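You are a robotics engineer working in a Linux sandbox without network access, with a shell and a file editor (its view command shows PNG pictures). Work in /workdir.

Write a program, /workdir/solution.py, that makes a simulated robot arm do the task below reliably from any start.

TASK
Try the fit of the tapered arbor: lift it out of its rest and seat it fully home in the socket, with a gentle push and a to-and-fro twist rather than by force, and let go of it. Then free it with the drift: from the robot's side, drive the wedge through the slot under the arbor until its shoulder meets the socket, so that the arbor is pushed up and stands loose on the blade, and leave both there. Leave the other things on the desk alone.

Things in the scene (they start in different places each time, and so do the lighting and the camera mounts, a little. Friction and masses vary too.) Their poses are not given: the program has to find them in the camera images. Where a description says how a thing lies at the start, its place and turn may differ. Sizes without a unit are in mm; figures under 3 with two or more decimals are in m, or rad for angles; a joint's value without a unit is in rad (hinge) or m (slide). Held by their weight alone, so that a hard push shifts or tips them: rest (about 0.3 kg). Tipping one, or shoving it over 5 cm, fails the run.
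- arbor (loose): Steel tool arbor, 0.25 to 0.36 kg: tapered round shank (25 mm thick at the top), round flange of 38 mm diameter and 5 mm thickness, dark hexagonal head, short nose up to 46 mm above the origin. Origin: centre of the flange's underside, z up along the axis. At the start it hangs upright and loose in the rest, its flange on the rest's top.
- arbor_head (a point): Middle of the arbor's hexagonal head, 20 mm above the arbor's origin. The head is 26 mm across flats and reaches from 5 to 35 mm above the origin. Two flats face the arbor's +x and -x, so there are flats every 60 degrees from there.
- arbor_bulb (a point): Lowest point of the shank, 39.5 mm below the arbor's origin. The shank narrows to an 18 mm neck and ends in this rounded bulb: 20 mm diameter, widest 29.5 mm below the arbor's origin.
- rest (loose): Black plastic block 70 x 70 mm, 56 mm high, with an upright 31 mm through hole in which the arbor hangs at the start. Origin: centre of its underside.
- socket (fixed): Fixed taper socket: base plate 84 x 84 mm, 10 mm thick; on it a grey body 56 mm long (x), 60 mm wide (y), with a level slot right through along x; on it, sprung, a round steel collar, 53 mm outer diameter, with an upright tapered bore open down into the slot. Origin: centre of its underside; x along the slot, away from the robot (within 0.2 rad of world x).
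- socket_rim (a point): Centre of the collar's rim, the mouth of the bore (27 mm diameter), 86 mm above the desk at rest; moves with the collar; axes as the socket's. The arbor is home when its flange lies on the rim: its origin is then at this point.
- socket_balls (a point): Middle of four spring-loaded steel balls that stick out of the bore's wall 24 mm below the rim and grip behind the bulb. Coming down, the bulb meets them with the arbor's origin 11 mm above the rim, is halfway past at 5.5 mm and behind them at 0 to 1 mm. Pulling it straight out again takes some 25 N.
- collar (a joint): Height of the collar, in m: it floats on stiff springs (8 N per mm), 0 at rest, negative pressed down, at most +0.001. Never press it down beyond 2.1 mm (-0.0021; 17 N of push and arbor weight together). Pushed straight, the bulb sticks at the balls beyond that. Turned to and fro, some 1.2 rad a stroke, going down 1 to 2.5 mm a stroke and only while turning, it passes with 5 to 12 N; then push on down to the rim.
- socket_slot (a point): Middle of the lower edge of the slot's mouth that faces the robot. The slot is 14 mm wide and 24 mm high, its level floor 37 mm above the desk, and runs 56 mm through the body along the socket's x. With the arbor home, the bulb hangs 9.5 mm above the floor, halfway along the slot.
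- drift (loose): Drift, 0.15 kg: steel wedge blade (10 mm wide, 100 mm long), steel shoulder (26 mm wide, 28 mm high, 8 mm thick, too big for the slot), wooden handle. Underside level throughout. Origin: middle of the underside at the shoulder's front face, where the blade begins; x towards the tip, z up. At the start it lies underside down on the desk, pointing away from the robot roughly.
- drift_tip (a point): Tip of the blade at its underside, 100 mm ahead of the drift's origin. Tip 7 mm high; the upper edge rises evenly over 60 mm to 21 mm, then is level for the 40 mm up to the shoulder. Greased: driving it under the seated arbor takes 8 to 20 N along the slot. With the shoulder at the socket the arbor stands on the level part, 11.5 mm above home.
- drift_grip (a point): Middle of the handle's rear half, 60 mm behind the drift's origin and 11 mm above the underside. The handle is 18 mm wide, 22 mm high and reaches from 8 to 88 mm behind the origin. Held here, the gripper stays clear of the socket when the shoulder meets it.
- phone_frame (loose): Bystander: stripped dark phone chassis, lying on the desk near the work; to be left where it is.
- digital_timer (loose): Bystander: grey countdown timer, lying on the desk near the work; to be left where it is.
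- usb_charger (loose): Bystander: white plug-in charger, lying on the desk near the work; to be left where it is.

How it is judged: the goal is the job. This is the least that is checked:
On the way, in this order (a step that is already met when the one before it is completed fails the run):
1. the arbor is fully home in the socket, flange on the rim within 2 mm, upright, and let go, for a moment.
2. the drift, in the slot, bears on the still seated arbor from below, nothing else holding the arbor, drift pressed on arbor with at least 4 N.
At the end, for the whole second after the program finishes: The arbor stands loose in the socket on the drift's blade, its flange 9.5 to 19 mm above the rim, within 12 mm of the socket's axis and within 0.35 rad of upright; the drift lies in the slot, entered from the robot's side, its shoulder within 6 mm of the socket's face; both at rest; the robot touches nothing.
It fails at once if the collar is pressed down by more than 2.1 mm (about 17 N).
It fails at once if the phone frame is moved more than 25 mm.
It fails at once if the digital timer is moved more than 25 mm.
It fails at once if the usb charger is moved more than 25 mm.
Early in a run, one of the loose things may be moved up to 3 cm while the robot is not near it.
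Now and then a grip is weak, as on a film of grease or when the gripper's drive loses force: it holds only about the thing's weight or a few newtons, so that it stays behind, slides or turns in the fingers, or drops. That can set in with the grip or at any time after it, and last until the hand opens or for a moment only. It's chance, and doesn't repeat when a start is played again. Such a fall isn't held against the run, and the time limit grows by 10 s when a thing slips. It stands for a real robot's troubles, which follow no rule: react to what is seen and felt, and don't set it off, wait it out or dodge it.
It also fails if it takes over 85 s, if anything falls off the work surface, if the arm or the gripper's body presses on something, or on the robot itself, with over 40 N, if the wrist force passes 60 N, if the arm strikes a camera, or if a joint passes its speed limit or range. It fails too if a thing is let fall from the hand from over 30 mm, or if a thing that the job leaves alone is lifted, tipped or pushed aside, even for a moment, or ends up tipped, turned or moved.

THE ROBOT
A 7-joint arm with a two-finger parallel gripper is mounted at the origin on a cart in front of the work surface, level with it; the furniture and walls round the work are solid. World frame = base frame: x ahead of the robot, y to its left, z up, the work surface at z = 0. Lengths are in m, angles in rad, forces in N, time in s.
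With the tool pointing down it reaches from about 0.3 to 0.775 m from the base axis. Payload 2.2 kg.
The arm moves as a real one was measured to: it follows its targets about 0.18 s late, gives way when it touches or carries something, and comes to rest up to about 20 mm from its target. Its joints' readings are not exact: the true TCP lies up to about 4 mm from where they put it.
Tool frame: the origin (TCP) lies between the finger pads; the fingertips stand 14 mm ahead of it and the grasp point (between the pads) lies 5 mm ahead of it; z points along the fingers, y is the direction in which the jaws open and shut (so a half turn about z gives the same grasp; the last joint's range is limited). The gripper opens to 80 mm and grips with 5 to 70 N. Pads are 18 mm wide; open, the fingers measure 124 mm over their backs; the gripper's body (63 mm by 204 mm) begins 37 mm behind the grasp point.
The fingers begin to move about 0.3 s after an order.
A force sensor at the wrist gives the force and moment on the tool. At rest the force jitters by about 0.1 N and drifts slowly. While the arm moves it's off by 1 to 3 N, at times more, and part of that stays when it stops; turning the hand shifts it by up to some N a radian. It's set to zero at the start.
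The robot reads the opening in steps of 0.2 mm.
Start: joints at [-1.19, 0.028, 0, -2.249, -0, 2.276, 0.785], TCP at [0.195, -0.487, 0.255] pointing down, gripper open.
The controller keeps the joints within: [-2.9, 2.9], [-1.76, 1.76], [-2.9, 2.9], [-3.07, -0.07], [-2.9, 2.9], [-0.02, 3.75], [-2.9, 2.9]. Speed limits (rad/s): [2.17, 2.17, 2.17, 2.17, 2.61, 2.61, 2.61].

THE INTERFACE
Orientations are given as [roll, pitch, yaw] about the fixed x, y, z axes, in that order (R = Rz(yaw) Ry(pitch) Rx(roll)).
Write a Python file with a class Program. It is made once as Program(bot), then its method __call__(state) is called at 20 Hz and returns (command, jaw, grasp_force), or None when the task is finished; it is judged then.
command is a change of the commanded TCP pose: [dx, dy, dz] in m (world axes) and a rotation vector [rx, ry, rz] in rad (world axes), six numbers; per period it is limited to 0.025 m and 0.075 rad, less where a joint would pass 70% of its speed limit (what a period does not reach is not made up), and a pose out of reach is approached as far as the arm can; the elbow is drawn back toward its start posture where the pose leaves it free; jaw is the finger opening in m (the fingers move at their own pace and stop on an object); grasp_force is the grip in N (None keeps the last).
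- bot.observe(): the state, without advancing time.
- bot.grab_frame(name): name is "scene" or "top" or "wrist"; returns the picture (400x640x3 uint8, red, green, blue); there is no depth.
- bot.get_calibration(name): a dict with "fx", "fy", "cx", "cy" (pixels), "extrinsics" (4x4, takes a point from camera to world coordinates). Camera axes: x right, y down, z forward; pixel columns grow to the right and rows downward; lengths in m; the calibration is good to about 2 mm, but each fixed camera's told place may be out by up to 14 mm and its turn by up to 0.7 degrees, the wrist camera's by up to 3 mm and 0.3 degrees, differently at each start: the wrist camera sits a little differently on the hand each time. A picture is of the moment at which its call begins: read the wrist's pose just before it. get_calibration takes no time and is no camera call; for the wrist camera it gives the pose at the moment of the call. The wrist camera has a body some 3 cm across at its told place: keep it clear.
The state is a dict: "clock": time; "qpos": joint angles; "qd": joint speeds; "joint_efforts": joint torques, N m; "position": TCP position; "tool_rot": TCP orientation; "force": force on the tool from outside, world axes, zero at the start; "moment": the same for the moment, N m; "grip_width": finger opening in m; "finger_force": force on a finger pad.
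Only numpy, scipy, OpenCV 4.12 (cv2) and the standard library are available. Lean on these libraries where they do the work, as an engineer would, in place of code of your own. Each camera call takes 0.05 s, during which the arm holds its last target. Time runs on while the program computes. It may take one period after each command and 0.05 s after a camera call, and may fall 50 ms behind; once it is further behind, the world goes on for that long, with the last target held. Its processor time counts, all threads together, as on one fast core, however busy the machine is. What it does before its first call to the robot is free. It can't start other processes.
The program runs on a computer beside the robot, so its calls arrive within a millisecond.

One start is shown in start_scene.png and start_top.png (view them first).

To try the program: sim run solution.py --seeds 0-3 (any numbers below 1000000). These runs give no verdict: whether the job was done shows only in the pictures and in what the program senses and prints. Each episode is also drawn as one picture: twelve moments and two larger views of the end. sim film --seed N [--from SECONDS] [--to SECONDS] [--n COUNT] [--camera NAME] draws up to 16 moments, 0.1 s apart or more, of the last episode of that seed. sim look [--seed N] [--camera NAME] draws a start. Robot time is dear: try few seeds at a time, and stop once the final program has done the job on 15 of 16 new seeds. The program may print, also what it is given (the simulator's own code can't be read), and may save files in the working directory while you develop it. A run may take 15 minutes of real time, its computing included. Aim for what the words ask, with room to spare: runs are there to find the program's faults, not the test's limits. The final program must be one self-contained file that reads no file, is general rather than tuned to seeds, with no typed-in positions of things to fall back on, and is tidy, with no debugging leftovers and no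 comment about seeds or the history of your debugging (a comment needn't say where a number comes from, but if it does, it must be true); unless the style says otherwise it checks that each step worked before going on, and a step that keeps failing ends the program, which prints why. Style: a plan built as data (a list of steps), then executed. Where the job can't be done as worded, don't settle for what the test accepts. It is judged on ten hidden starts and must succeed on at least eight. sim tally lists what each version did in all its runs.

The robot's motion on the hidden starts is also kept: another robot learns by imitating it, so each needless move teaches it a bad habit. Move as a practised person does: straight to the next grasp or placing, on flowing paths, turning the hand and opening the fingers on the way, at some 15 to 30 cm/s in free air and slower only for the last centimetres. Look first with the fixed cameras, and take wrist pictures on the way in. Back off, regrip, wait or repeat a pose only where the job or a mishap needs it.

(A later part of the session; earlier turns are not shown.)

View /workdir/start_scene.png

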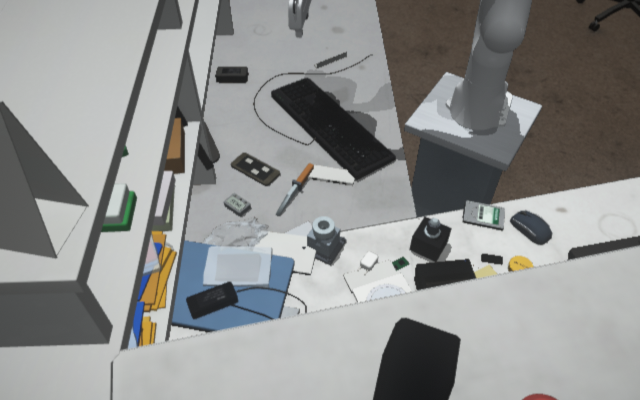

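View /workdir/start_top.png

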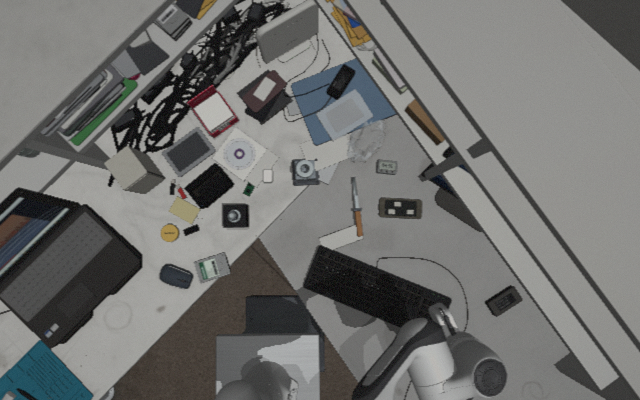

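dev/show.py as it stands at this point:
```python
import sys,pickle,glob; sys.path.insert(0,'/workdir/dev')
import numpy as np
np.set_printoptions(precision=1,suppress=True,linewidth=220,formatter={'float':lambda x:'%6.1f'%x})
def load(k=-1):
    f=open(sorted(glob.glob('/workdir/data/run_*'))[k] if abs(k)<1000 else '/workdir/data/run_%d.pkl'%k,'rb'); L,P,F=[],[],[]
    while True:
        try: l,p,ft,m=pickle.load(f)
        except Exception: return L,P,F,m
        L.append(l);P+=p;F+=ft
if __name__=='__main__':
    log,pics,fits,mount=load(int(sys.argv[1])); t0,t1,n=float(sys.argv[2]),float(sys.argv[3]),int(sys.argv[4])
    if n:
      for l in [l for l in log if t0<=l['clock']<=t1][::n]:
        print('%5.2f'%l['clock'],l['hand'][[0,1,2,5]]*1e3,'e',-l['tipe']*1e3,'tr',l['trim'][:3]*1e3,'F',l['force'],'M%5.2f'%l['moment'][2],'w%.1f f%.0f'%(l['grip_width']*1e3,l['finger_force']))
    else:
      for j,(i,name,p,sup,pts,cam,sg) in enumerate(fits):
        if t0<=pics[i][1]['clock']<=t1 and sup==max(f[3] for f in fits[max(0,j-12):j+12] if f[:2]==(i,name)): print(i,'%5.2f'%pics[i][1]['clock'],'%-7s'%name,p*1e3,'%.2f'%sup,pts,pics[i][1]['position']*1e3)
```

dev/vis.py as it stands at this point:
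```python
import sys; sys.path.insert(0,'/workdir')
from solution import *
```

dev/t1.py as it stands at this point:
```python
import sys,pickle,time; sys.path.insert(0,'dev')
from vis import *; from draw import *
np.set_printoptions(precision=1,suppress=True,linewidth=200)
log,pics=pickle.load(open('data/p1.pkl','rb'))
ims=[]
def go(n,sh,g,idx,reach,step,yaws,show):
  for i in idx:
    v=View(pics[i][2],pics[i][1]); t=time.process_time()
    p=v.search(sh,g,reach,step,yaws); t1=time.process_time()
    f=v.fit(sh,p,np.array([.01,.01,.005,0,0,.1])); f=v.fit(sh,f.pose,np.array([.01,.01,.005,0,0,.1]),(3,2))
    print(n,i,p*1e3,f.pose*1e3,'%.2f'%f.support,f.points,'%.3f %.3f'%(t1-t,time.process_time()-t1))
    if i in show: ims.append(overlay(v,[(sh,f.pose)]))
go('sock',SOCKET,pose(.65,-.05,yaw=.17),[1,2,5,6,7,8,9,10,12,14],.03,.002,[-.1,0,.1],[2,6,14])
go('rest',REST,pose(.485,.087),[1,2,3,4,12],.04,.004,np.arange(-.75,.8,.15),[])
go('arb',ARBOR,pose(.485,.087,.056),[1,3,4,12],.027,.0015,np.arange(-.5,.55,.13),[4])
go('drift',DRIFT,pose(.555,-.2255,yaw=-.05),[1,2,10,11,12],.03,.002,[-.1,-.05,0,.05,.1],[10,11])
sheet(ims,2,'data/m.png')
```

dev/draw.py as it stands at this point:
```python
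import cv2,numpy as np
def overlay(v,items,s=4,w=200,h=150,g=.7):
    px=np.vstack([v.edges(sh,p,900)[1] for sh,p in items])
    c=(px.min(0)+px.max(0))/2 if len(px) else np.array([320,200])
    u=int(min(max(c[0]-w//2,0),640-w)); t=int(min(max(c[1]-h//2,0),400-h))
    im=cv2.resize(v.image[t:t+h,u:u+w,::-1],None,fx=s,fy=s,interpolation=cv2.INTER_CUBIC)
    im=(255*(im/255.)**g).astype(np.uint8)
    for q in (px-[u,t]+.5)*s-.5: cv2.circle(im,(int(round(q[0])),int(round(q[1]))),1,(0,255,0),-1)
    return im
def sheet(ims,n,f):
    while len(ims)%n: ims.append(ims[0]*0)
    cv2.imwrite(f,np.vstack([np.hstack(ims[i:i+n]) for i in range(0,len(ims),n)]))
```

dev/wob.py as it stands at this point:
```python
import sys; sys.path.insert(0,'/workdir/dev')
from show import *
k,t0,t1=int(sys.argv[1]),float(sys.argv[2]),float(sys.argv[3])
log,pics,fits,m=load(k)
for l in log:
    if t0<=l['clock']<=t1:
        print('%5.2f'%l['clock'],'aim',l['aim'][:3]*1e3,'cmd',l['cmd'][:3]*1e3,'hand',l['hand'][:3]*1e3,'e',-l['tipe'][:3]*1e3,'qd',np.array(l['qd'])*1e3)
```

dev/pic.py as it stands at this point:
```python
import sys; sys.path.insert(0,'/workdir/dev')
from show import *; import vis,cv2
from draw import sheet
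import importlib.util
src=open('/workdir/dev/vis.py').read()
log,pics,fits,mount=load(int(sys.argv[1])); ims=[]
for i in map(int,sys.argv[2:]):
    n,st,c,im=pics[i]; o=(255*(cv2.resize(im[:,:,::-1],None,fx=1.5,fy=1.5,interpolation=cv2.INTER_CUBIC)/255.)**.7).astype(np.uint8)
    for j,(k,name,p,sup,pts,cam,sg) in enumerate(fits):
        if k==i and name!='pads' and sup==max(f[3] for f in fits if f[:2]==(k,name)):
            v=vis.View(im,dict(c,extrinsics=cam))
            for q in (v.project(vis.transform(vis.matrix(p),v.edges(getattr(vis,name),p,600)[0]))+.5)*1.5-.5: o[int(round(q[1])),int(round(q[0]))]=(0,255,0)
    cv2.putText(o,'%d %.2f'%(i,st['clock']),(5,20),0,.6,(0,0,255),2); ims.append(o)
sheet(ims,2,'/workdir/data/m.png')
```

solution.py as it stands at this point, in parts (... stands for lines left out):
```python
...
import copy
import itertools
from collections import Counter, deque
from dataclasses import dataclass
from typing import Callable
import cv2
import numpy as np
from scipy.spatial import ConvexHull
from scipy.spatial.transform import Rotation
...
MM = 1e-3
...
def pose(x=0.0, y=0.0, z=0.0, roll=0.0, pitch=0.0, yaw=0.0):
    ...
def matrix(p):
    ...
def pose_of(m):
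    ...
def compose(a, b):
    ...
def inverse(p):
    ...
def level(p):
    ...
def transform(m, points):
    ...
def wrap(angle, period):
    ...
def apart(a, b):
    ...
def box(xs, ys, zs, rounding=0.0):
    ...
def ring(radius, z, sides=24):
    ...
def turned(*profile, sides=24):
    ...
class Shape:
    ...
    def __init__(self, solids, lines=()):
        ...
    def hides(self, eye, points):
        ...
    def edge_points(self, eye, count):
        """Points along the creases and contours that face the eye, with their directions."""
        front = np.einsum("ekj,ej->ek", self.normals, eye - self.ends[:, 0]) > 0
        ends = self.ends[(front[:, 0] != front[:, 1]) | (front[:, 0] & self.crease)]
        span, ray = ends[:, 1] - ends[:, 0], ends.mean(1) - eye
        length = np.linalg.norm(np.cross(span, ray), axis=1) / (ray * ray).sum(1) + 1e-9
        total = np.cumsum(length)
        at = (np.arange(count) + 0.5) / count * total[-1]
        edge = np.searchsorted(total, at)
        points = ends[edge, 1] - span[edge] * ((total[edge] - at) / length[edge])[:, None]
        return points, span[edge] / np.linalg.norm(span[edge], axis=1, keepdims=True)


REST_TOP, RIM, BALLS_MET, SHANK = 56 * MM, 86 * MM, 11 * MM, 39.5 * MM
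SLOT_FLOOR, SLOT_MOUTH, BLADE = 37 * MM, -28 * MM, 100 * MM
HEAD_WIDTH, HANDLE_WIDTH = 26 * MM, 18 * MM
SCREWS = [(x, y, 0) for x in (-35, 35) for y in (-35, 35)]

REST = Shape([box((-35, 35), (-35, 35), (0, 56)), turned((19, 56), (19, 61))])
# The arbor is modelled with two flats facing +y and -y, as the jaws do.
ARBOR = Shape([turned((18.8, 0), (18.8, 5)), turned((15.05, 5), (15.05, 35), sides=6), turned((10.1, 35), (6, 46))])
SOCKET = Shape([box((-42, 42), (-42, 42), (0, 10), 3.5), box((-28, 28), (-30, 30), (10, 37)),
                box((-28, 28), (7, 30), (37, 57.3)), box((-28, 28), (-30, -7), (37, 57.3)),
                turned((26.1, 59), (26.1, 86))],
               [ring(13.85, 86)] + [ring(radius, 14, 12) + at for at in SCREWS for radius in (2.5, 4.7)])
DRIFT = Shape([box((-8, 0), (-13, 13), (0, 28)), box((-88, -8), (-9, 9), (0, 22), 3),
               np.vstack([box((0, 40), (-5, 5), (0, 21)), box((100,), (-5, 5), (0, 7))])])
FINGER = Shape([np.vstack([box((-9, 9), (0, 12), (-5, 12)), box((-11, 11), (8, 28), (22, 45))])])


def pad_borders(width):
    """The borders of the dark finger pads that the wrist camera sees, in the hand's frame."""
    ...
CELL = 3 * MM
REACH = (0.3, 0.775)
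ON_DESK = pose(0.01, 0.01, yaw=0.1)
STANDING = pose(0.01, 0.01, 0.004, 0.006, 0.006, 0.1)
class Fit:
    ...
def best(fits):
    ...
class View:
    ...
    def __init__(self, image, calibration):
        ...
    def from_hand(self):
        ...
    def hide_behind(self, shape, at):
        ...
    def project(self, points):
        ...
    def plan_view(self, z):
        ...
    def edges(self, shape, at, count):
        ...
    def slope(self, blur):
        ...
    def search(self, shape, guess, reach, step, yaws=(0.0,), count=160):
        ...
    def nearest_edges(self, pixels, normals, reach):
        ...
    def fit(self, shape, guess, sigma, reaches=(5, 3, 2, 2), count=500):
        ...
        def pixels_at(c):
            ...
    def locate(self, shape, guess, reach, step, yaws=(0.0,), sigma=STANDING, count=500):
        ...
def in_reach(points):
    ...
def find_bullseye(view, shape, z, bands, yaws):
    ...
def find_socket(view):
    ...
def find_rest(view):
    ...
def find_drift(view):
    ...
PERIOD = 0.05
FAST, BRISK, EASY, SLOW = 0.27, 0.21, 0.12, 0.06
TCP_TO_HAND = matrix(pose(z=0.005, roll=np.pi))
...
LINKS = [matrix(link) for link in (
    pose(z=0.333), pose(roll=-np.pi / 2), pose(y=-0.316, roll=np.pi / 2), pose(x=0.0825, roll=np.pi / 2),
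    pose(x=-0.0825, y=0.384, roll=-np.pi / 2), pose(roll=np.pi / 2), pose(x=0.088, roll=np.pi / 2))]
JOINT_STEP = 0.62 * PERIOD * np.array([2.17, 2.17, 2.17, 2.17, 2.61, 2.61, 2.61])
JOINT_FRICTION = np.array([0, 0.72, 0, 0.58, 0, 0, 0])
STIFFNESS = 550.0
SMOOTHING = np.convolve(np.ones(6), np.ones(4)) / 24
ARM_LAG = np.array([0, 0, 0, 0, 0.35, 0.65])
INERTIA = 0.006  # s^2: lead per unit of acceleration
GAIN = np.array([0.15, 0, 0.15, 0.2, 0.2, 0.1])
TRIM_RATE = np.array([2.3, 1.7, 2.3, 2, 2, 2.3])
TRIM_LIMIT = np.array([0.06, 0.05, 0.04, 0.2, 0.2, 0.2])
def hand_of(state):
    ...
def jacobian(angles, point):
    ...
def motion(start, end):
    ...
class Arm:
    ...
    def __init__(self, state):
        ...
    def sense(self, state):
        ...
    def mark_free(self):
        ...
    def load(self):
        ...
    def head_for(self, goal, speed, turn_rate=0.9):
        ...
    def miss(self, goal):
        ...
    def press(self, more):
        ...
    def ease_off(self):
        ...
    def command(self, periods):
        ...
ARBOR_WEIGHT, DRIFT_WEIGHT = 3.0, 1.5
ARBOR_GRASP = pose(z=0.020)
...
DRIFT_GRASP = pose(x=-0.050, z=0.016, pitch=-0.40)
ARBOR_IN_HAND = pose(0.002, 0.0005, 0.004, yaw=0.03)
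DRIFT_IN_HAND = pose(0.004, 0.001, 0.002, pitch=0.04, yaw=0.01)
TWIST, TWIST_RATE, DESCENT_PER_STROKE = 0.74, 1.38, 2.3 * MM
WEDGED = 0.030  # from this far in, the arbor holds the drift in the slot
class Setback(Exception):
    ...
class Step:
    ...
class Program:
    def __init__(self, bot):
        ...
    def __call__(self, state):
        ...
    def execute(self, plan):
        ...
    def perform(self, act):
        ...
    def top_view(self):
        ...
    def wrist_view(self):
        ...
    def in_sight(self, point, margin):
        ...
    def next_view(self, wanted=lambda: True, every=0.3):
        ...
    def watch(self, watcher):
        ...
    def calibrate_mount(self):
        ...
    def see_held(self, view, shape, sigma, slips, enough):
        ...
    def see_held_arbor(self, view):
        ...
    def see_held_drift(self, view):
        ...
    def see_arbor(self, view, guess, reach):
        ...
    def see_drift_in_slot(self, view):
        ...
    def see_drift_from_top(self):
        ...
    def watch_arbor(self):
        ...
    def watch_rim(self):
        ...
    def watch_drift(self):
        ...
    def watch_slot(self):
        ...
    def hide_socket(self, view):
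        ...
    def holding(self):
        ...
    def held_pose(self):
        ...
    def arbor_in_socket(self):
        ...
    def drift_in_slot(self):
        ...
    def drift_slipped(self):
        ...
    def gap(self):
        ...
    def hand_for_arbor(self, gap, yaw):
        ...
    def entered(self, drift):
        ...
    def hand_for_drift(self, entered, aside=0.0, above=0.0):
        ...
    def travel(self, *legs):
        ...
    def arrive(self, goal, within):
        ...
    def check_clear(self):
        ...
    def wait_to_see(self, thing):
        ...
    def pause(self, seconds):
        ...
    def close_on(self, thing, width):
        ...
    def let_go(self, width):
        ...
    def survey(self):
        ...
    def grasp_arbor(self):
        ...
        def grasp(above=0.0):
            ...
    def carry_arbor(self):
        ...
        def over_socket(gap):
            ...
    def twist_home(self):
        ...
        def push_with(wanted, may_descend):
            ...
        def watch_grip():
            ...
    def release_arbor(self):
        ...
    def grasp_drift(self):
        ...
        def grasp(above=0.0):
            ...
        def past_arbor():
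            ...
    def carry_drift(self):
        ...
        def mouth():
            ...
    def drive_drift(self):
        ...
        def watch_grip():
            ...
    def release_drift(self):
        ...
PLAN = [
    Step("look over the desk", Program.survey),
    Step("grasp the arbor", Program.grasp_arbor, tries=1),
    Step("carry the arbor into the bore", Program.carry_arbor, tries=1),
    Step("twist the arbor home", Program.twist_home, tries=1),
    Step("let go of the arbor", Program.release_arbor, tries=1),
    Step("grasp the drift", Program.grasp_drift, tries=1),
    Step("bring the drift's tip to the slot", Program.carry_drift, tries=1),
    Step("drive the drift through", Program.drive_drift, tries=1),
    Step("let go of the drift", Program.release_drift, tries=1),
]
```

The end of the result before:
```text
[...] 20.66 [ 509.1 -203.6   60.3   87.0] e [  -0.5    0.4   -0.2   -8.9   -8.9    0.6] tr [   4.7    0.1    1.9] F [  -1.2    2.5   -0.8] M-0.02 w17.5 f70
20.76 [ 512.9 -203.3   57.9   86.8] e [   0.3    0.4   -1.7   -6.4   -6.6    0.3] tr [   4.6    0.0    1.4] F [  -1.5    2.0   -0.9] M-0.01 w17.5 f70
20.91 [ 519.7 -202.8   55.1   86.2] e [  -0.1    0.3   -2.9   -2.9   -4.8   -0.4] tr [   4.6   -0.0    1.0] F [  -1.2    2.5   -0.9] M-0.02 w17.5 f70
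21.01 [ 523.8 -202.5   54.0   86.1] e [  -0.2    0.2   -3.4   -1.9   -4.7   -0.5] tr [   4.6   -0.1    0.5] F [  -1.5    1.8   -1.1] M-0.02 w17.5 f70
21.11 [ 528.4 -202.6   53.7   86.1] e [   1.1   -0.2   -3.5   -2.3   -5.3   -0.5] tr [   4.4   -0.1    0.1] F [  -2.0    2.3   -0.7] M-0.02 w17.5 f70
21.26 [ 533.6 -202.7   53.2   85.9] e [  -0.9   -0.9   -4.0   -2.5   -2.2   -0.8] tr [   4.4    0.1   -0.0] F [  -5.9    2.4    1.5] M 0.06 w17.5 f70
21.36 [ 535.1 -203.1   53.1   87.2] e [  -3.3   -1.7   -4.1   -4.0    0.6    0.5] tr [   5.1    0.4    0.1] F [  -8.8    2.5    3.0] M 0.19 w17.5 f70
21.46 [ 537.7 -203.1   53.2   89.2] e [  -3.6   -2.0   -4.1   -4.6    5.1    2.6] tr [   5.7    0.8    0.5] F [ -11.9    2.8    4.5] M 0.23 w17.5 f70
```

```bash
cd /workdir && cat > dev/t1.py <<'E'
import sys; sys.path.insert(0,'/workdir/dev')
from show import *; from vis import *
for k in range(-10,0):
    log,pics,fits,m=load(k)
    held=[f for f in fits if f[1]=='DRIFT' and abs(f[2][0])<.06 and f[2][2]<-.02]
    print(k,' '.join('%.0f/%.1f/%.1f'%(f[2][4]*1e3,f[2][5]*1e3,f[2][1]*1e3) for f in held))
E
python3 dev/t1.py
cat > dev/t2.py <<'E'
import sys; sys.path.insert(0,'/workdir/dev')
from show import *; from vis import *
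for k in range(-10,0):
    log,pics,fits,m=load(k)
    held=[f for f in fits if f[1]=='DRIFT' and abs(f[2][0])<.06 and f[2][2]<-.02]
    if not held: continue
    i0=held[0][0]; so=[f for f in fits if f[1]=='SOCKET' and f[0]<i0 and f[3]>.3][-1][2]; so=level(so); seen=False
    print('run',k,so*1e3)
    for f in held:
        i=f[0]; v=View(pics[i][3],pics[i][2]); v.camera=v.camera@m; hand=hand_of(pics[i][1]); d=compose(hand,f[2]); v.hide_behind(DRIFT,d)
        tip=compose(inverse(so),compose(d,pose(x=.1)))[:3]*1e3-(-28,0,37)
        if tip[0]>12: break
        n=len(v.edges(SOCKET,so,900)[0])
        if n<20: print('  ',i,tip,'n',n); continue
        sigma = pose(0.002, 0.002, 0.001, yaw=0.004) if seen else pose(0.005, 0.005, 0.003, yaw=0.01)
        g=v.locate(SOCKET,so,(3 if seen else 9)*MM,1.5*MM,sigma=sigma,count=900 if n>100 else 2400)
        if g.support>.3 and g.points>60: so=level(g.pose); seen=True
        print('  ',i,tip,'n',n,g.pose[[0,1,2,5]]*1e3,'%.2f'%g.support,g.points)
E
python3 dev/t2.py
```

```text
-10 507/-6.7/-0.5 507/-6.5/-0.5 508/-6.7/-0.5 509/-7.0/-0.5 510/-6.7/-0.5 508/-6.4/-0.6 509/-6.7/-0.5 508/-6.4/-0.5 508/-6.4/-0.5 509/-6.5/-0.5 510/-6.8/-0.5 510/-6.7/-0.5
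-9 394/1.2/-0.3 438/2.4/-0.2 440/1.7/-0.2 440/2.1/-0.2 442/1.7/-0.3 441/1.9/-0.3 442/1.8/-0.3 441/2.2/-0.3 442/1.8/-0.3 442/1.8/-0.3 443/1.7/-0.2 442/1.8/-0.3 442/1.9/-0.3 442/1.7/-0.3 443/1.6/-0.3 442/1.3/-0.3 445/1.1/-0.3 437/1.3/-0.2 431/1.0/-0.2 434/-0.6/-0.3 459/-1.6/-0.5
-8 
-7 405/-4.4/-0.3 403/-3.9/-0.4 404/-3.4/-0.3 406/-3.8/-0.4 404/-3.5/-0.4 407/-4.3/-0.5 409/-4.1/-0.5 407/-4.1/-0.5 406/-4.5/-0.5 405/-4.7/-0.4 406/-4.9/-0.4 408/-5.2/-0.5 411/-4.1/-0.5 413/-3.7/-0.4 402/-4.3/-0.4 388/-0.9/-0.4 386/3.3/-0.4 385/3.0/-0.4 387/4.8/-0.3
-6 405/1.0/-0.1 405/0.6/-0.3 405/0.8/-0.3 405/1.6/-0.3 406/1.1/-0.4 405/1.5/-0.3 407/1.4/-0.3 407/0.3/-0.4 407/-0.6/-0.4 405/1.2/-0.3 405/2.3/-0.3 407/1.2/-0.4 402/1.9/-0.3 387/3.3/-0.2 385/2.2/-0.2 367/7.2/-0.3 362/7.7/-0.2
-5 393/2.9/-0.3 394/2.4/-0.3 392/2.8/-0.3 390/2.9/-0.3 393/2.5/-0.3 392/2.8/-0.3 392/2.9/-0.3 393/3.1/-0.3 393/3.2/-0.3 393/3.2/-0.3 392/3.1/-0.3 392/3.2/-0.3 392/3.1/-0.3 392/3.6/-0.3 395/2.7/-0.3 394/2.4/-0.3 392/1.3/-0.4 383/1.4/-0.3 393/1.3/-0.4 403/2.0/-0.4 406/2.6/-0.4
-4 400/-0.3/-0.2 399/-0.2/-0.2 398/-0.1/-0.2 400/-1.0/-0.2 400/0.0/-0.3 400/0.5/-0.3 401/0.3/-0.3 403/-0.5/-0.3 401/-0.4/-0.4 402/-0.2/-0.4 401/-0.3/-0.3 403/-0.1/-0.3 405/-0.5/-0.3 403/-1.2/-0.3 407/-0.7/-0.4 398/-2.9/-0.4 390/-3.9/-0.4 413/-1.6/-0.3 416/-3.3/-0.4 415/-3.2/-0.5
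-3 421/0.6/-0.3 434/1.1/-0.3 434/1.7/-0.3 435/1.8/-0.3 441/1.2/-0.4 441/1.0/-0.4 440/1.1/-0.4 439/1.1/-0.4 440/0.5/-0.4 442/0.4/-0.4 443/0.4/-0.5 441/0.1/-0.4 431/1.3/-0.3 411/4.8/-0.1 429/4.1/-0.3 538/-6.8/-0.6 709/6.8/-0.6 404/7.3/-0.1 417/5.0/-0.1 444/2.3/-0.3
-2 405/-0.2/-0.2 405/-0.1/-0.3 405/0.1/-0.3 383/5.7/-0.4 381/7.1/-0.4 384/5.6/-0.3 384/5.4/-0.3 394/2.7/-0.3 408/-0.0/-0.4 406/-0.4/-0.4 407/-0.3/-0.4 408/-0.5/-0.4
-1 403/-1.1/-0.3 379/2.9/-0.3 376/3.4/-0.3 375/3.4/-0.3 376/2.8/-0.3 376/3.1/-0.3 376/3.2/-0.3 374/4.0/-0.3 371/4.5/-0.3 375/3.7/-0.3 376/3.2/-0.3 374/3.5/-0.3 374/3.5/-0.3 381/1.8/-0.3 376/2.7/-0.4 376/1.5/-0.3 354/4.5/-0.2 346/6.1/-0.2 346/7.6/-0.2
run -10 [ 660.9  -71.7   -0.6   -0.0    0.0  150.5]
run -9 [ 660.6  -71.0    0.7    0.0    0.0  150.4]
run -7 [ 640.0 -118.3   -0.5    0.0    0.0 -197.4]
run -6 [ 656.6 -150.7   -1.3   -0.0    0.0   -1.5]
run -5 [ 661.6  -56.6   -0.3    0.0    0.0 -118.0]
   30 [ -27.6 -321.0  -29.8] n 0
   31 [ -30.2 -319.5   -5.9] n 0
   32 [ -29.0 -290.2    8.7] n 0
   33 [ -25.2 -234.6   10.0] n 16
   34 [ -24.2 -193.5   17.4] n 70 [ 669.6  -53.1   -0.3 -115.3] 0.74 86
   35 [ -30.7 -155.1   22.8] n 61 [ 667.6  -53.7    0.4 -114.4] 0.68 175
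   36 [ -27.0 -111.3   28.5] n 63 [ 665.5  -53.4    1.7 -115.5] 0.68 193
   37 [ -22.8  -68.8   33.6] n 82 [ 663.7  -53.8    2.5 -115.0] 0.76 237
   38 [ -19.6  -25.7   39.3] n 112 [ 662.3  -53.9    3.3 -114.6] 0.65 112
   39 [ -16.5    2.6   35.4] n 129 [ 661.8  -53.3    2.5 -114.4] 0.57 129
   40 [ -11.8   -2.9   13.8] n 45 [ 662.1  -53.6    1.2 -115.2] 0.90 123
   41 [  -6.7    0.7    2.3] n 46 [ 662.4  -53.4    0.5 -115.9] 0.99 122
   42 [  -4.5   -0.2    4.4] n 48 [ 662.5  -53.3    0.0 -116.1] 0.72 136
   43 [   3.3    0.3   10.4] n 136 [ 662.5  -53.1    1.1 -115.0] 0.55 137
run -4 [ 667.5  -70.0   -0.7    0.0    0.0 -197.0]
run -3 [ 664.5 -193.1   -1.1    0.0    0.0   76.7]
   29 [  -4.4 -141.9  -34.5] n 83 [ 672.0 -189.7   -0.8   83.7] 0.55 108
   30 [ -14.1 -138.1  -14.8] n 125 [ 671.6 -189.4   -0.7   85.5] 0.31 125
   31 [ -17.4 -101.2   18.1] n 177 [ 670.3 -189.9   -0.5   87.0] 0.31 189
   32 [ -24.1  -54.7   37.4] n 162 [ 669.3 -190.3    0.1   87.0] 0.41 164
   33 [ -21.6   -7.6   40.1] n 148 [ 668.0 -190.8    1.0   87.6] 0.47 154
   34 [ -18.7    3.6   28.9] n 143 [ 667.8 -190.7    1.5   87.5] 0.52 143
   35 [ -12.6    3.0   15.1] n 137 [ 667.5 -190.6    2.1   87.0] 0.54 136
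   36 [  -8.0   -1.6    4.1] n 128 [ 667.2 -190.4    2.7   85.8] 0.66 100
   37 [  -0.9   -1.1    4.3] n 148 [ 667.2 -190.1    2.6   85.6] 0.47 149
   38 [   8.1   -1.3    6.1] n 162 [ 667.6 -189.9    2.1   85.8] 0.57 163
run -2 [ 639.4 -102.5   -0.5    0.0    0.0  -84.6]
run -1 [ 612.7  -34.5    0.4    0.0    0.0   87.0]
```

```bash
cd /workdir && cat > dev/t1.py <<'E'
import sys,time; sys.path.insert(0,'/workdir/dev')
from show import *; from vis import *
for k in range(-10,0):
    log,pics,fits,m=load(k)
    held=[f for f in fits if f[1]=='DRIFT' and abs(f[2][0])<.06 and f[2][2]<-.02]
    if not held: continue
    p=held[0][2]; out=[]
    for i in sorted({f[0] for f in held}):
        v=View(pics[i][3],pics[i][2]); v.camera=v.camera@m; v.hand=hand_of(pics[i][1])
        for side, yaw in ((1, 0), (-1, np.pi)):
            v.hide_behind(FINGER, compose(v.hand, pose(y=side * pics[i][1]["grip_width"] / 2, yaw=yaw)))
        n=v.from_hand()
        a=n.fit(DRIFT,p,DRIFT_IN_HAND,(3,2,2)); b=n.fit(DRIFT,p,DRIFT_IN_HAND,(8,4,2,2))
        f=a if a.support+.03>b.support else b
        p=f.pose; out.append('%.0f/%.1f(%.0f|%.0f)'%(p[4]*1e3,p[5]*1e3,a.support*100,b.support*100))
    print(k,' '.join(out))
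E
python3 dev/t1.py; python3 dev/show.py -1 18 21 0 | head; 
```

```text
-10 508/-6.4(67|67) 509/-6.6(73|73) 510/-6.7(78|77) 511/-7.1(75|75) 511/-6.8(71|71) 510/-6.5(73|73) 510/-6.5(73|73) 509/-6.5(72|72) 509/-6.6(73|73) 509/-6.5(71|70) 510/-6.8(72|72) 511/-7.0(72|72)
-9 380/4.0(68|66) 391/10.0(64|65) 388/10.7(71|73) 426/4.5(76|79) 441/1.9(75|73) 441/1.8(73|72) 441/1.7(75|73) 440/2.2(76|75) 441/1.8(74|73) 441/1.9(71|71) 442/1.8(71|71) 441/1.8(71|71) 441/1.9(74|74) 441/1.6(72|72) 442/1.5(72|72) 442/1.1(74|74) 444/1.0(73|73) 437/1.1(70|70) 431/0.7(69|69) 434/-1.0(64|63) 460/-1.9(41|41)
-7 405/-4.7(75|74) 405/-4.2(73|74) 403/-3.5(70|70) 387/0.4(67|66) 379/2.5(71|70) 382/1.4(71|70) 382/1.1(67|67) 382/1.4(73|73) 380/1.5(76|75) 379/1.2(75|72) 380/0.3(74|74) 380/-0.0(74|73) 380/1.0(76|75) 380/2.7(76|76) 380/-0.4(74|74) 383/-0.5(67|67) 385/1.9(51|50) 386/1.6(49|47) 387/3.4(48|48)
-6 405/0.9(66|66) 406/0.6(64|64) 406/0.6(65|64) 405/1.5(65|65) 406/1.0(63|63) 405/1.3(64|64) 407/1.2(63|63) 407/0.2(63|63) 407/-0.7(64|64) 405/1.0(59|60) 405/2.2(61|62) 407/1.1(67|66) 402/1.8(61|61) 387/3.0(63|62) 385/1.9(71|71) 366/5.3(42|45) 363/8.1(42|42)
-5 392/3.1(74|74) 393/2.4(78|79) 392/2.6(77|77) 390/2.9(76|76) 393/2.3(77|77) 392/2.8(75|75) 392/2.6(77|77) 393/2.8(77|77) 392/2.4(75|76) 392/2.5(78|77) 392/2.4(79|79) 391/2.6(80|80) 391/2.4(79|79) 391/2.7(76|76) 393/1.9(76|76) 393/1.4(74|74) 391/0.4(74|74) 382/-0.3(74|74) 392/0.4(65|64) 402/0.6(52|51) 405/0.5(48|49)
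-4 400/-0.4(69|69) 399/-0.3(69|68) 398/-0.3(70|70) 400/-1.1(74|73) 400/0.0(70|70) 400/0.6(68|68) 401/0.1(70|70) 403/-0.9(68|69) 402/-0.8(68|68) 401/-0.6(70|70) 401/-0.9(69|69) 403/-0.6(67|67) 403/-1.3(63|63) 403/-2.3(64|63) 406/-1.1(64|65) 398/-4.0(63|63) 390/-5.4(62|62) 414/-2.6(44|45) 418/-3.2(43|43) 417/-3.9(39|40)
-3 420/0.9(70|70) 435/1.0(69|67) 435/1.6(76|74) 436/1.7(78|77) 441/1.1(72|72) 441/1.1(73|73) 440/1.1(74|74) 439/1.0(73|73) 440/0.6(71|71) 441/0.5(69|70) 442/0.4(71|71) 441/0.5(68|69) 430/2.3(66|66) 411/6.0(61|62) 431/3.8(46|42) 439/3.4(36|38)
-2 406/-0.6(74|74) 405/-0.2(77|75) 404/0.2(76|76) 404/0.8(77|72) 405/0.3(73|72) 405/-0.1(75|69) 405/-0.3(74|77) 407/-1.2(76|74) 407/-0.7(75|73) 407/-0.6(74|74) 407/-0.3(73|73) 408/-0.5(74|72)
-1 379/3.3(71|66) 375/3.9(81|81) 378/3.1(82|82) 375/3.4(80|80) 376/2.9(80|81) 376/3.2(80|80) 378/2.9(76|76) 375/3.9(71|69) 371/4.5(67|67) 375/3.7(75|75) 376/3.2(76|74) 374/3.6(72|72) 374/3.5(69|69) 381/1.9(72|71) 376/3.0(70|69) 373/2.4(71|71) 350/5.2(70|68) 331/8.1(62|62) 336/8.5(48|49)
31 18.94 DRIFT   [  38.5   -0.3  -33.4    0.0  403.3   -1.1] 0.67 341 [ 495.3 -282.4   23.3]
32 19.24 DRIFT   [  39.2   -0.3  -33.5    0.0  379.1    2.9] 0.82 336 [ 493.0 -278.5   42.9]
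33 19.54 DRIFT   [  39.2   -0.3  -33.5    0.0  376.2    3.4] 0.84 327 [ 481.9 -246.9   61.1]
34 19.84 DRIFT   [  39.2   -0.3  -33.5    0.0  375.1    3.4] 0.82 328 [ 461.3 -201.0   75.1]
34 19.84 SOCKET  [ 617.2  -33.0    3.2    0.0    0.0   87.2] 0.50 201 [ 461.3 -201.0   75.1]
35 20.14 DRIFT   [  39.2   -0.3  -33.6    0.0  376.4    2.8] 0.81 317 [ 439.6 -151.5   88.4]
35 20.14 SOCKET  [ 616.3  -32.6    3.5    0.0    0.0   87.7] 0.61 156 [ 439.6 -151.5   88.4]
36 20.44 DRIFT   [  39.3   -0.3  -33.4    0.0  375.7    3.1] 0.80 328 [ 423.9 -110.2  101.2]
37 20.74 DRIFT   [  39.3   -0.3  -33.4    0.0  376.2    3.2] 0.77 327 [ 417.9  -73.1  105.7]
```

```bash
cd /workdir && cat > dev/t3.py <<'E'
import sys,time; sys.path.insert(0,'/workdir/dev')
from show import *; from vis import *; import draw
ims=[]
for k,i,ps in ((-1,33,[(38.5,-.3,-33.4,403,-1.1),(39.2,-.3,-33.5,376,3.3)]),(-2,33,[(38.8,-.3,-34.3,405,0),(38.9,-.3,-34,383.7,5.4)])):
    log,pics,fits,m=load(k)
    v=View(pics[i][3],pics[i][2]); v.camera=v.camera@m; v.hand=hand_of(pics[i][1]); n=v.from_hand()
    for p in ps:
        p=pose(*np.array(p[:3])*1e-3,0,p[3]*1e-3,p[4]*1e-3)
        o=(255*(cv2.resize(pics[i][3][0:230,320:430,::-1],None,fx=4,fy=4,interpolation=cv2.INTER_CUBIC)/255.)**.7).astype(np.uint8)
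        for q in (n.project(transform(matrix(p),n.edges(DRIFT,p,700)[0]))-(320,0)+.5)*4-.5:
            cv2.circle(o,(int(round(q[0])),int(round(q[1]))),1,(0,255,0),-1)
        ims.append(o)
draw.sheet(ims,4,'/workdir/data/m.png')
E
python3 dev/t3.py
```

View /workdir/data/m.png

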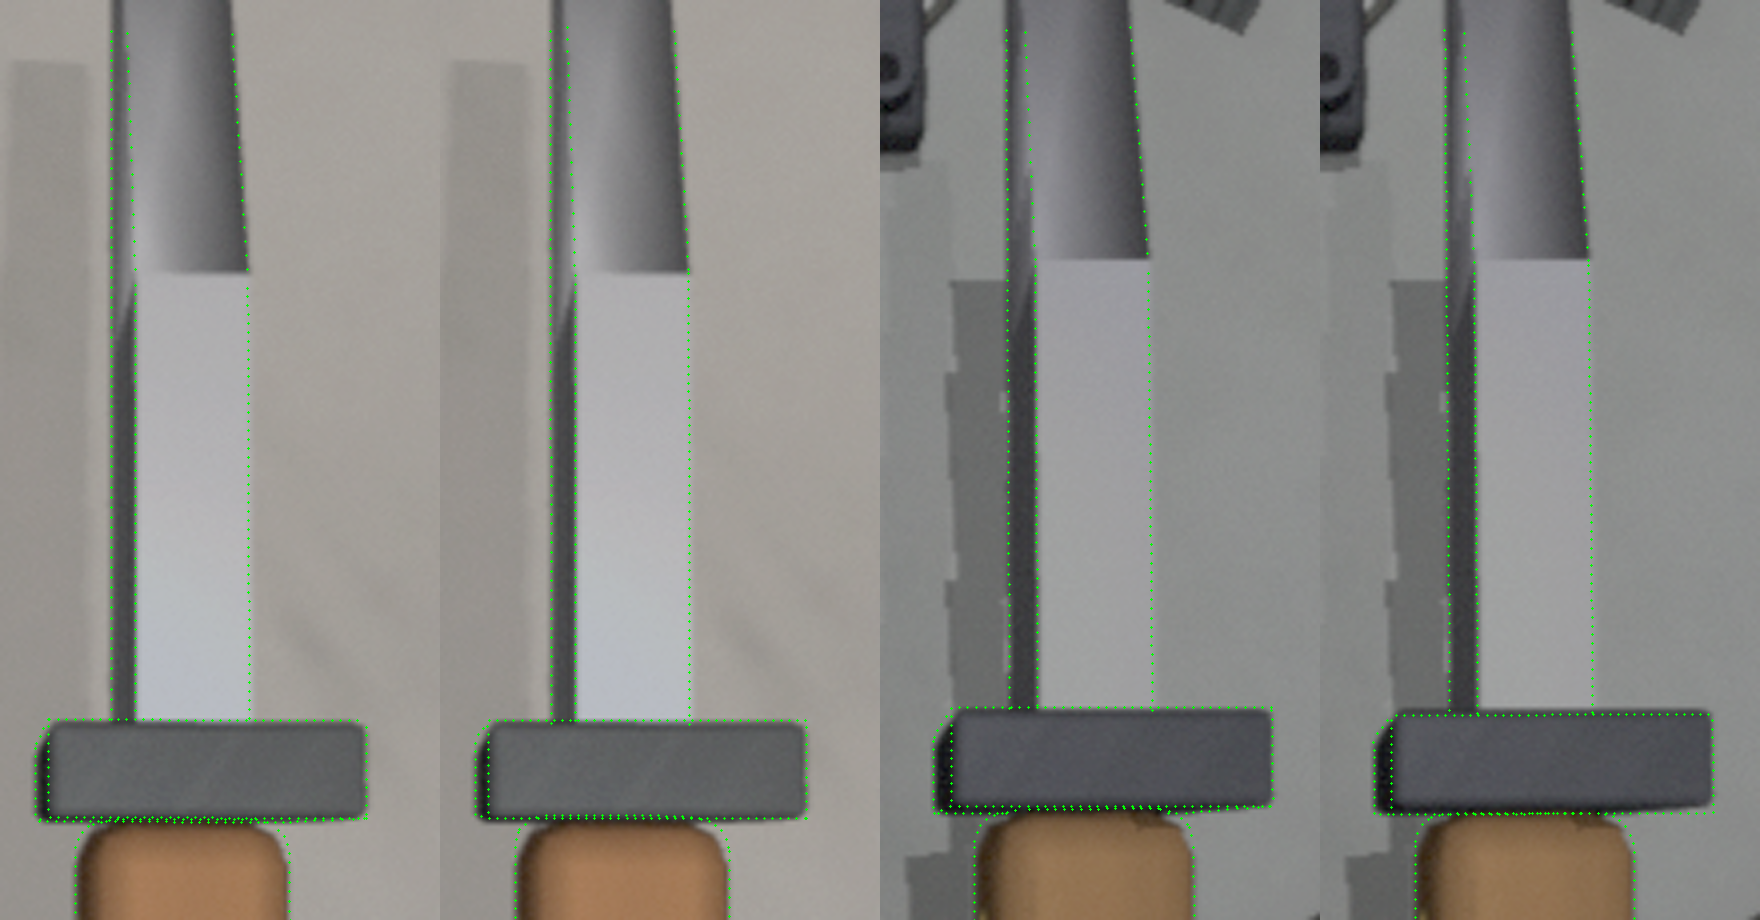

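```bash
cd /workdir && python3 - <<'E'
import re
s=open('solution.py').read()
s=s.replace("""               np.vstack([box((0, 40), (-5, 5), (0, 21)), box((100,), (-5, 5), (0, 7))])])""","""               np.vstack([box((0, 40), (-5, 5), (0, 21)), box((100,), (-5, 5), (0, 7))])],
              3 * [[(40, -5, 21), (40, 5, 21)]])  # the top of the ramp tells the pitch, so it counts thrice""")
open('solution.py','w').write(s)
E
python3 dev/t1.py; sed -i 's/if tip\[0\]>12: break/if tip[0]>12 and abs(tip[1])<20: break/' dev/t2.py; python3 dev/t2.py | awk 'NF<5 || /run/ || 1' | grep -v "n 0" | cut -c1-100
```

```text
-10 505/-5.8(67|67) 503/-5.7(69|69) 503/-5.4(74|74) 502/-5.6(73|73) 502/-4.9(68|68) 502/-5.1(71|72) 504/-5.4(70|70) 504/-5.6(69|70) 504/-5.6(69|69) 504/-5.5(70|70) 505/-5.7(70|70) 504/-5.7(69|69)
-9 382/3.7(70|69) 431/3.4(58|66) 433/2.8(70|69) 431/3.3(71|72) 431/3.0(71|70) 430/3.3(70|69) 431/3.4(71|71) 431/3.4(72|71) 432/3.0(70|70) 433/3.0(69|69) 432/3.0(69|69) 432/3.0(70|69) 432/3.1(70|70) 432/2.9(68|69) 431/3.2(68|68) 433/2.6(68|67) 436/2.3(66|66) 426/2.7(67|67) 422/2.2(68|69) 425/0.5(62|62) 458/-1.5(38|33)
-7 391/-1.4(72|72) 383/0.5(79|78) 384/0.8(74|74) 384/1.2(71|71) 382/1.7(72|72) 384/1.3(73|73) 384/0.8(69|69) 385/1.1(72|73) 385/0.6(76|76) 387/-0.2(74|75) 385/-0.3(74|74) 385/-0.2(74|74) 389/0.9(77|76) 387/2.5(77|76) 384/0.0(70|70) 388/-1.2(65|65) 385/1.7(46|46) 386/0.4(45|43) 387/3.8(47|47)
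-6 400/2.0(69|69) 397/2.3(64|64) 394/2.8(63|63) 394/3.7(66|66) 398/3.3(63|63) 395/2.9(65|66) 394/3.0(60|60) 394/3.0(63|63) 390/2.6(64|64) 392/3.5(63|63) 393/3.9(63|63) 394/3.0(65|65) 390/3.6(63|64) 373/5.3(63|63) 361/6.2(64|65) 363/5.1(40|41) 365/9.5(37|35)
-5 383/4.9(72|73) 379/4.9(73|74) 380/5.0(70|71) 376/5.5(71|71) 361/10.0(69|80) 358/11.2(77|77) 368/8.4(78|79) 362/10.0(78|77) 360/9.9(77|77) 367/7.8(83|83) 361/9.6(82|81) 359/10.6(81|81) 364/8.7(82|82) 359/10.6(80|80) 369/7.4(76|75) 361/9.2(75|66) 358/7.7(71|71) 356/5.3(73|73) 350/8.0(58|56) 358/8.2(48|48) 359/7.4(44|44)
-4 396/0.3(70|69) 396/0.4(70|68) 395/0.3(70|70) 397/-0.5(74|73) 395/0.7(70|70) 393/1.5(68|68) 394/1.3(70|70) 395/0.5(68|67) 394/0.4(69|69) 394/0.6(72|72) 396/0.1(71|72) 398/-0.1(68|68) 398/-0.5(64|65) 396/-1.4(64|61) 397/-0.4(64|65) 388/-2.7(60|60) 381/-3.4(64|64) 412/-2.4(42|42) 412/-2.2(43|41) 404/-2.9(38|38)
-3 410/2.9(69|69) 430/2.0(64|64) 424/3.8(73|72) 424/4.0(75|74) 421/4.9(69|68) 423/4.5(71|71) 421/4.6(70|70) 420/4.7(67|66) 420/4.3(66|65) 420/4.4(65|64) 420/4.4(66|66) 422/3.7(65|65) 414/4.8(64|64) 396/7.9(60|60) 392/10.5(41|41) 390/10.6(40|40)
-2 396/1.7(71|73) 396/2.0(73|73) 397/1.9(72|71) 395/2.4(72|70) 395/2.2(69|69) 393/2.4(70|69) 396/1.7(74|76) 397/0.8(72|73) 394/1.8(71|71) 396/1.6(69|68) 399/1.2(69|71) 395/1.6(68|69)
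-1 380/2.9(74|74) 379/3.2(84|84) 379/3.0(86|86) 379/2.9(83|83) 377/2.7(84|83) 379/2.7(80|81) 378/2.8(79|79) 378/3.3(71|70) 377/3.7(73|70) 378/3.3(79|79) 378/3.1(80|80) 377/3.0(78|75) 377/3.2(74|72) 379/2.7(75|75) 377/2.8(71|71) 368/3.2(72|72) 329/8.2(72|70) 344/7.0(60|61) 350/8.5(49|49)
run -10 [ 660.9  -71.7   -0.6   -0.0    0.0  150.5]
   39 [  34.4 -189.7   -8.3] n 203 [ 664.8  -67.6    5.5  162.9] 0.53 168
   40 [  10.5 -153.4   10.8] n 368 [ 664.7  -66.7    4.5  162.0] 0.37 371
   41 [ -13.3  -91.6   33.2] n 331 [ 663.9  -66.3    3.3  161.5] 0.37 348
   42 [ -30.4  -42.5   39.3] n 191 [ 662.9  -66.1    2.9  162.0] 0.43 230
   43 [ -17.2   -2.0   33.6] n 243 [ 661.8  -65.8    2.6  162.0] 0.41 249
   44 [ -24.7    3.2   23.2] n 161 [ 661.8  -65.3    2.5  161.4] 0.47 161
   45 [ -15.5    6.5    6.1] n 155 [ 661.6  -65.5    2.5  160.4] 0.44 154
   46 [ -18.1    0.4    2.2] n 143 [ 661.9  -65.6    2.7  159.4] 0.48 144
   47 [ -12.1    5.3    4.7] n 159 [ 661.7  -65.4    2.4  159.0] 0.48 158
   48 [ -14.5    0.6    2.7] n 150 [ 661.9  -65.4    2.4  158.9] 0.46 150
   49 [ -11.9    3.9    4.2] n 158 [ 661.8  -65.3    2.4  158.5] 0.47 157
   50 [  -8.7    2.1    5.3] n 166 [ 661.7  -65.1    2.4  158.0] 0.49 165
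run -9 [ 660.6  -71.0    0.7    0.0    0.0  150.4]
   33 [  32.0 -195.6  -37.1] n 15
   34 [  35.7 -197.8  -23.2] n 67 [ 665.7  -67.0    2.0  162.5] 0.74 129
   35 [  17.1 -162.6    3.7] n 245 [ 665.3  -66.6    1.2  161.7] 0.44 252
   36 [  -9.3 -100.2   21.6] n 216 [ 663.9  -67.6    2.2  159.5] 0.44 228
   37 [ -22.8  -48.4   39.0] n 165 [ 663.1  -67.1    2.4  158.8] 0.51 166
   38 [ -19.4   -3.9   41.3] n 157 [ 662.1  -66.5    2.5  159.0] 0.51 160
   39 [ -15.8    7.5   35.4] n 154 [ 661.7  -66.3    2.3  158.8] 0.51 156
   40 [ -19.4   -1.4   21.6] n 127 [ 661.8  -66.3    2.5  158.1] 0.56 123
   41 [ -12.3   -0.4    3.3] n 68 [ 662.0  -66.4    2.2  153.1] 0.65 186
   42 [  -7.4   -0.6    1.5] n 91 [ 661.7  -66.6    2.3  150.8] 0.72 240
   43 [  -6.7    0.3    1.6] n 96 [ 661.5  -66.5    2.4  151.5] 0.66 255
   44 [  -6.7    0.4    1.1] n 95 [ 661.5  -66.5    2.3  150.2] 0.63 248
   45 [  -6.5   -0.1    1.7] n 96 [ 661.5  -66.4    2.3  150.0] 0.64 258
   46 [  -1.5   -0.3    5.1] n 145 [ 661.6  -66.1    2.1  150.7] 0.49 145
   47 [   7.6   -0.1    6.5] n 162 [ 661.7  -65.8    1.5  152.5] 0.51 166
run -7 [ 640.0 -118.3   -0.5    0.0    0.0 -197.4]
   31 [  18.7  -96.6   14.5] n 67 [ 643.1 -118.7    2.6 -191.2] 0.71 128
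   32 [  -3.8  -74.1   23.6] n 87 [ 643.3 -118.1    2.8 -189.3] 0.64 229
   33 [ -22.8  -59.4   34.8] n 83 [ 643.2 -117.2    3.0 -191.1] 0.75 223
   34 [ -26.0  -27.0   41.1] n 109 [ 642.1 -116.5    3.6 -190.9] 0.55 114
   35 [ -21.2   -0.0   36.4] n 133 [ 641.6 -115.8    3.2 -190.1] 0.56 133
   36 [ -17.3   -3.3   14.9] n 49 [ 641.9 -115.5    2.0 -189.9] 0.84 140
   37 [  -9.3   -4.7    4.3] n 51 [ 642.0 -115.1    1.7 -189.7] 0.83 139
   38 [  -4.4    1.7    5.0] n 81 [ 641.4 -114.8    2.1 -189.0] 0.69 225
   39 [   0.8   -2.3    5.9] n 136 [ 641.4 -114.5    2.3 -189.2] 0.56 136
   40 [  10.8   -2.1    6.0] n 155 [ 641.3 -114.4    2.0 -189.0] 0.57 154
run -6 [ 656.6 -150.7   -1.3   -0.0    0.0   -1.5]
   39 [  12.1 -111.9   14.3] n 81 [ 662.0 -146.7   -1.8    6.0] 0.48 159
   40 [ -11.5  -81.0   29.7] n 99 [ 661.6 -146.6   -1.7    6.0] 0.44 270
   41 [ -27.1  -53.2   42.9] n 91 [ 661.5 -146.5   -1.8    4.3] 0.40 248
   42 [ -23.4  -16.2   46.2] n 107 [ 661.4 -146.6   -1.0    3.9] 0.40 107
   43 [ -18.4    6.2   36.5] n 130 [ 660.5 -146.9    0.5    3.4] 0.50 131
   44 [ -12.9    0.9   14.8] n 56 [ 659.5 -146.5    0.1    2.0] 0.49 160
   45 [  -5.4   -1.2    0.4] n 49 [ 659.7 -146.3   -0.1    2.9] 0.63 130
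   46 [   0.5   -0.3    2.1] n 83 [ 659.2 -145.7   -0.1    3.5] 0.47 220
   47 [  11.7   -0.6    4.7] n 149 [ 660.0 -145.7    1.3    3.8] 0.49 147
run -5 [ 661.6  -56.6   -0.3    0.0    0.0 -118.0]
   33 [ -25.2 -234.6   10.0] n 16
   34 [ -24.2 -193.5   17.4] n 70 [ 669.6  -53.1   -0.3 -115.3] 0.74 86
   35 [ -30.7 -155.1   22.8] n 61 [ 667.6  -53.7    0.4 -114.4] 0.68 175
   36 [ -27.0 -111.3   28.5] n 63 [ 665.5  -53.4    1.7 -115.5] 0.68 193
   37 [ -22.8  -68.8   33.6] n 82 [ 663.7  -53.8    2.5 -115.0] 0.76 237
   38 [ -19.6  -25.7   39.3] n 112 [ 662.3  -53.9    3.3 -114.6] 0.65 112
   39 [ -16.5    2.6   35.4] n 129 [ 661.8  -53.3    2.5 -114.4] 0.57 129
   40 [ -11.8   -2.9   13.8] n 45 [ 662.1  -53.6    1.2 -115.2] 0.90 123
   41 [  -6.7    0.7    2.3] n 46 [ 662.4  -53.4    0.5 -115.9] 0.99 122
   42 [  -4.5   -0.2    4.4] n 48 [ 662.5  -53.3    0.0 -116.1] 0.72 136
   43 [   3.3    0.3   10.4] n 136 [ 662.5  -53.1    1.1 -115.0] 0.55 137
run -4 [ 667.5  -70.0   -0.7    0.0    0.0 -197.0]
   30 [  79.0 -209.8  -12.8] n 8
   31 [  64.5 -186.0    3.1] n 100 [ 674.0  -64.8   -2.2 -193.3] 0.47 243
   32 [  37.1 -155.2   15.2] n 181 [ 673.8  -65.3   -2.2 -191.6] 0.41 185
   33 [  11.7 -118.5   24.7] n 164 [ 673.5  -65.8   -2.3 -191.0] 0.46 165
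   34 [ -11.5  -82.7   36.1] n 153 [ 672.6  -66.4   -2.1 -190.7] 0.46 156
   35 [ -22.9  -47.6   47.2] n 160 [ 671.2  -66.9   -2.0 -191.3] 0.49 163
   36 [ -24.1  -13.0   48.2] n 117 [ 669.8  -66.9   -1.5 -191.9] 0.49 118
   37 [ -16.4   -3.9   36.5] n 139 [ 669.2  -66.2   -0.6 -191.9] 0.54 138
   38 [ -11.1    1.1   18.2] n 91 [ 668.0  -65.5    1.0 -193.4] 0.76 252
   39 [  -6.8   -1.7    4.5] n 59 [ 668.1  -65.3    0.6 -196.8] 0.86 162
   40 [  -1.9    0.7    7.0] n 103 [ 667.7  -65.2    0.9 -196.1] 0.59 129
   41 [   7.8   -1.9    7.0] n 149 [ 667.9  -64.9    0.9 -195.4] 0.62 148
run -3 [ 664.5 -193.1   -1.1    0.0    0.0   76.7]
   29 [  -4.4 -141.9  -34.5] n 83 [ 672.0 -189.7   -0.8   83.7] 0.55 108
   30 [ -14.1 -138.1  -14.8] n 125 [ 671.6 -189.4   -0.7   85.5] 0.31 125
   31 [ -17.4 -101.2   18.1] n 177 [ 670.3 -189.9   -0.5   87.0] 0.31 189
   32 [ -24.1  -54.7   37.4] n 162 [ 669.3 -190.3    0.1   87.0] 0.41 164
   33 [ -21.6   -7.6   40.1] n 148 [ 668.0 -190.8    1.0   87.6] 0.47 154
   34 [ -18.7    3.6   28.9] n 143 [ 667.8 -190.7    1.5   87.5] 0.52 143
   35 [ -12.6    3.0   15.1] n 137 [ 667.5 -190.6    2.1   87.0] 0.54 136
   36 [  -8.0   -1.6    4.1] n 128 [ 667.2 -190.4    2.7   85.8] 0.66 100
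   37 [  -0.9   -1.1    4.3] n 148 [ 667.2 -190.1    2.6   85.6] 0.47 149
   38 [   8.1   -1.3    6.1] n 162 [ 667.6 -189.9    2.1   85.8] 0.57 163
run -2 [ 639.4 -102.5   -0.5    0.0    0.0  -84.6]
   29 [  40.4 -225.8    1.4] n 19
   30 [  25.7 -183.8   15.6] n 107 [ 645.6 -102.6    1.7  -79.4] 0.47 91
   31 [   2.0 -139.3   23.5] n 144 [ 644.2 -102.4    3.5  -78.6] 0.61 145
   32 [ -11.6  -95.3   30.8] n 142 [ 642.9 -102.1    4.1  -78.3] 0.67 144
   33 [ -18.9  -51.4   39.1] n 142 [ 641.9 -101.3    3.6  -77.8] 0.63 146
   34 [ -19.7  -16.8   42.9] n 104 [ 640.5 -101.0    4.0  -77.8] 0.68 103
   35 [ -18.1   -6.1   29.8] n 89 [ 641.1 -100.3    2.5  -78.1] 0.82 242
   36 [ -12.0   -2.9   16.9] n 74 [ 641.3  -99.9    1.9  -76.8] 0.83 202
   37 [  -7.8    0.4    5.7] n 58 [ 641.6  -99.5    1.3  -78.4] 0.92 157
   38 [  -2.6   -3.6    7.0] n 98 [ 641.2  -99.3    1.8  -79.1] 0.80 259
run -1 [ 612.7  -34.5    0.4    0.0    0.0   87.0]
   33 [  30.0 -211.5    7.0] n 97 [ 617.6  -34.9    5.1   88.7] 0.39 216
   34 [   8.4 -158.3   14.1] n 192 [ 616.7  -33.9    4.3   88.3] 0.48 193
   35 [  -8.0 -104.8   27.0] n 154 [ 615.9  -32.9    4.1   88.5] 0.58 154
   36 [ -19.5  -60.8   38.4] n 140 [ 615.0  -32.3    3.9   88.6] 0.71 144
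   37 [ -21.4  -22.3   42.3] n 99 [ 612.9  -32.5    5.5   88.1] 0.81 270
   38 [ -17.6   -4.7   35.6] n 97 [ 613.4  -31.7    3.5   89.6] 0.69 323
   39 [ -11.4   -0.5   20.6] n 74 [ 613.9  -31.7    2.0   89.5] 0.77 208
   40 [  -7.0   -3.8    5.4] n 46 [ 614.5  -31.4    1.1   90.6] 0.87 128
   41 [  -3.2    0.4    5.8] n 69 [ 614.2  -31.2    1.3   88.2] 0.76 194
   42 [  -1.5   -2.9    7.9] n 87 [ 613.8  -31.3    1.7   87.9] 0.79 235
   43 [   4.6   -1.9    8.1] n 139 [ 614.0  -31.0    1.9   88.6] 0.66 136
```

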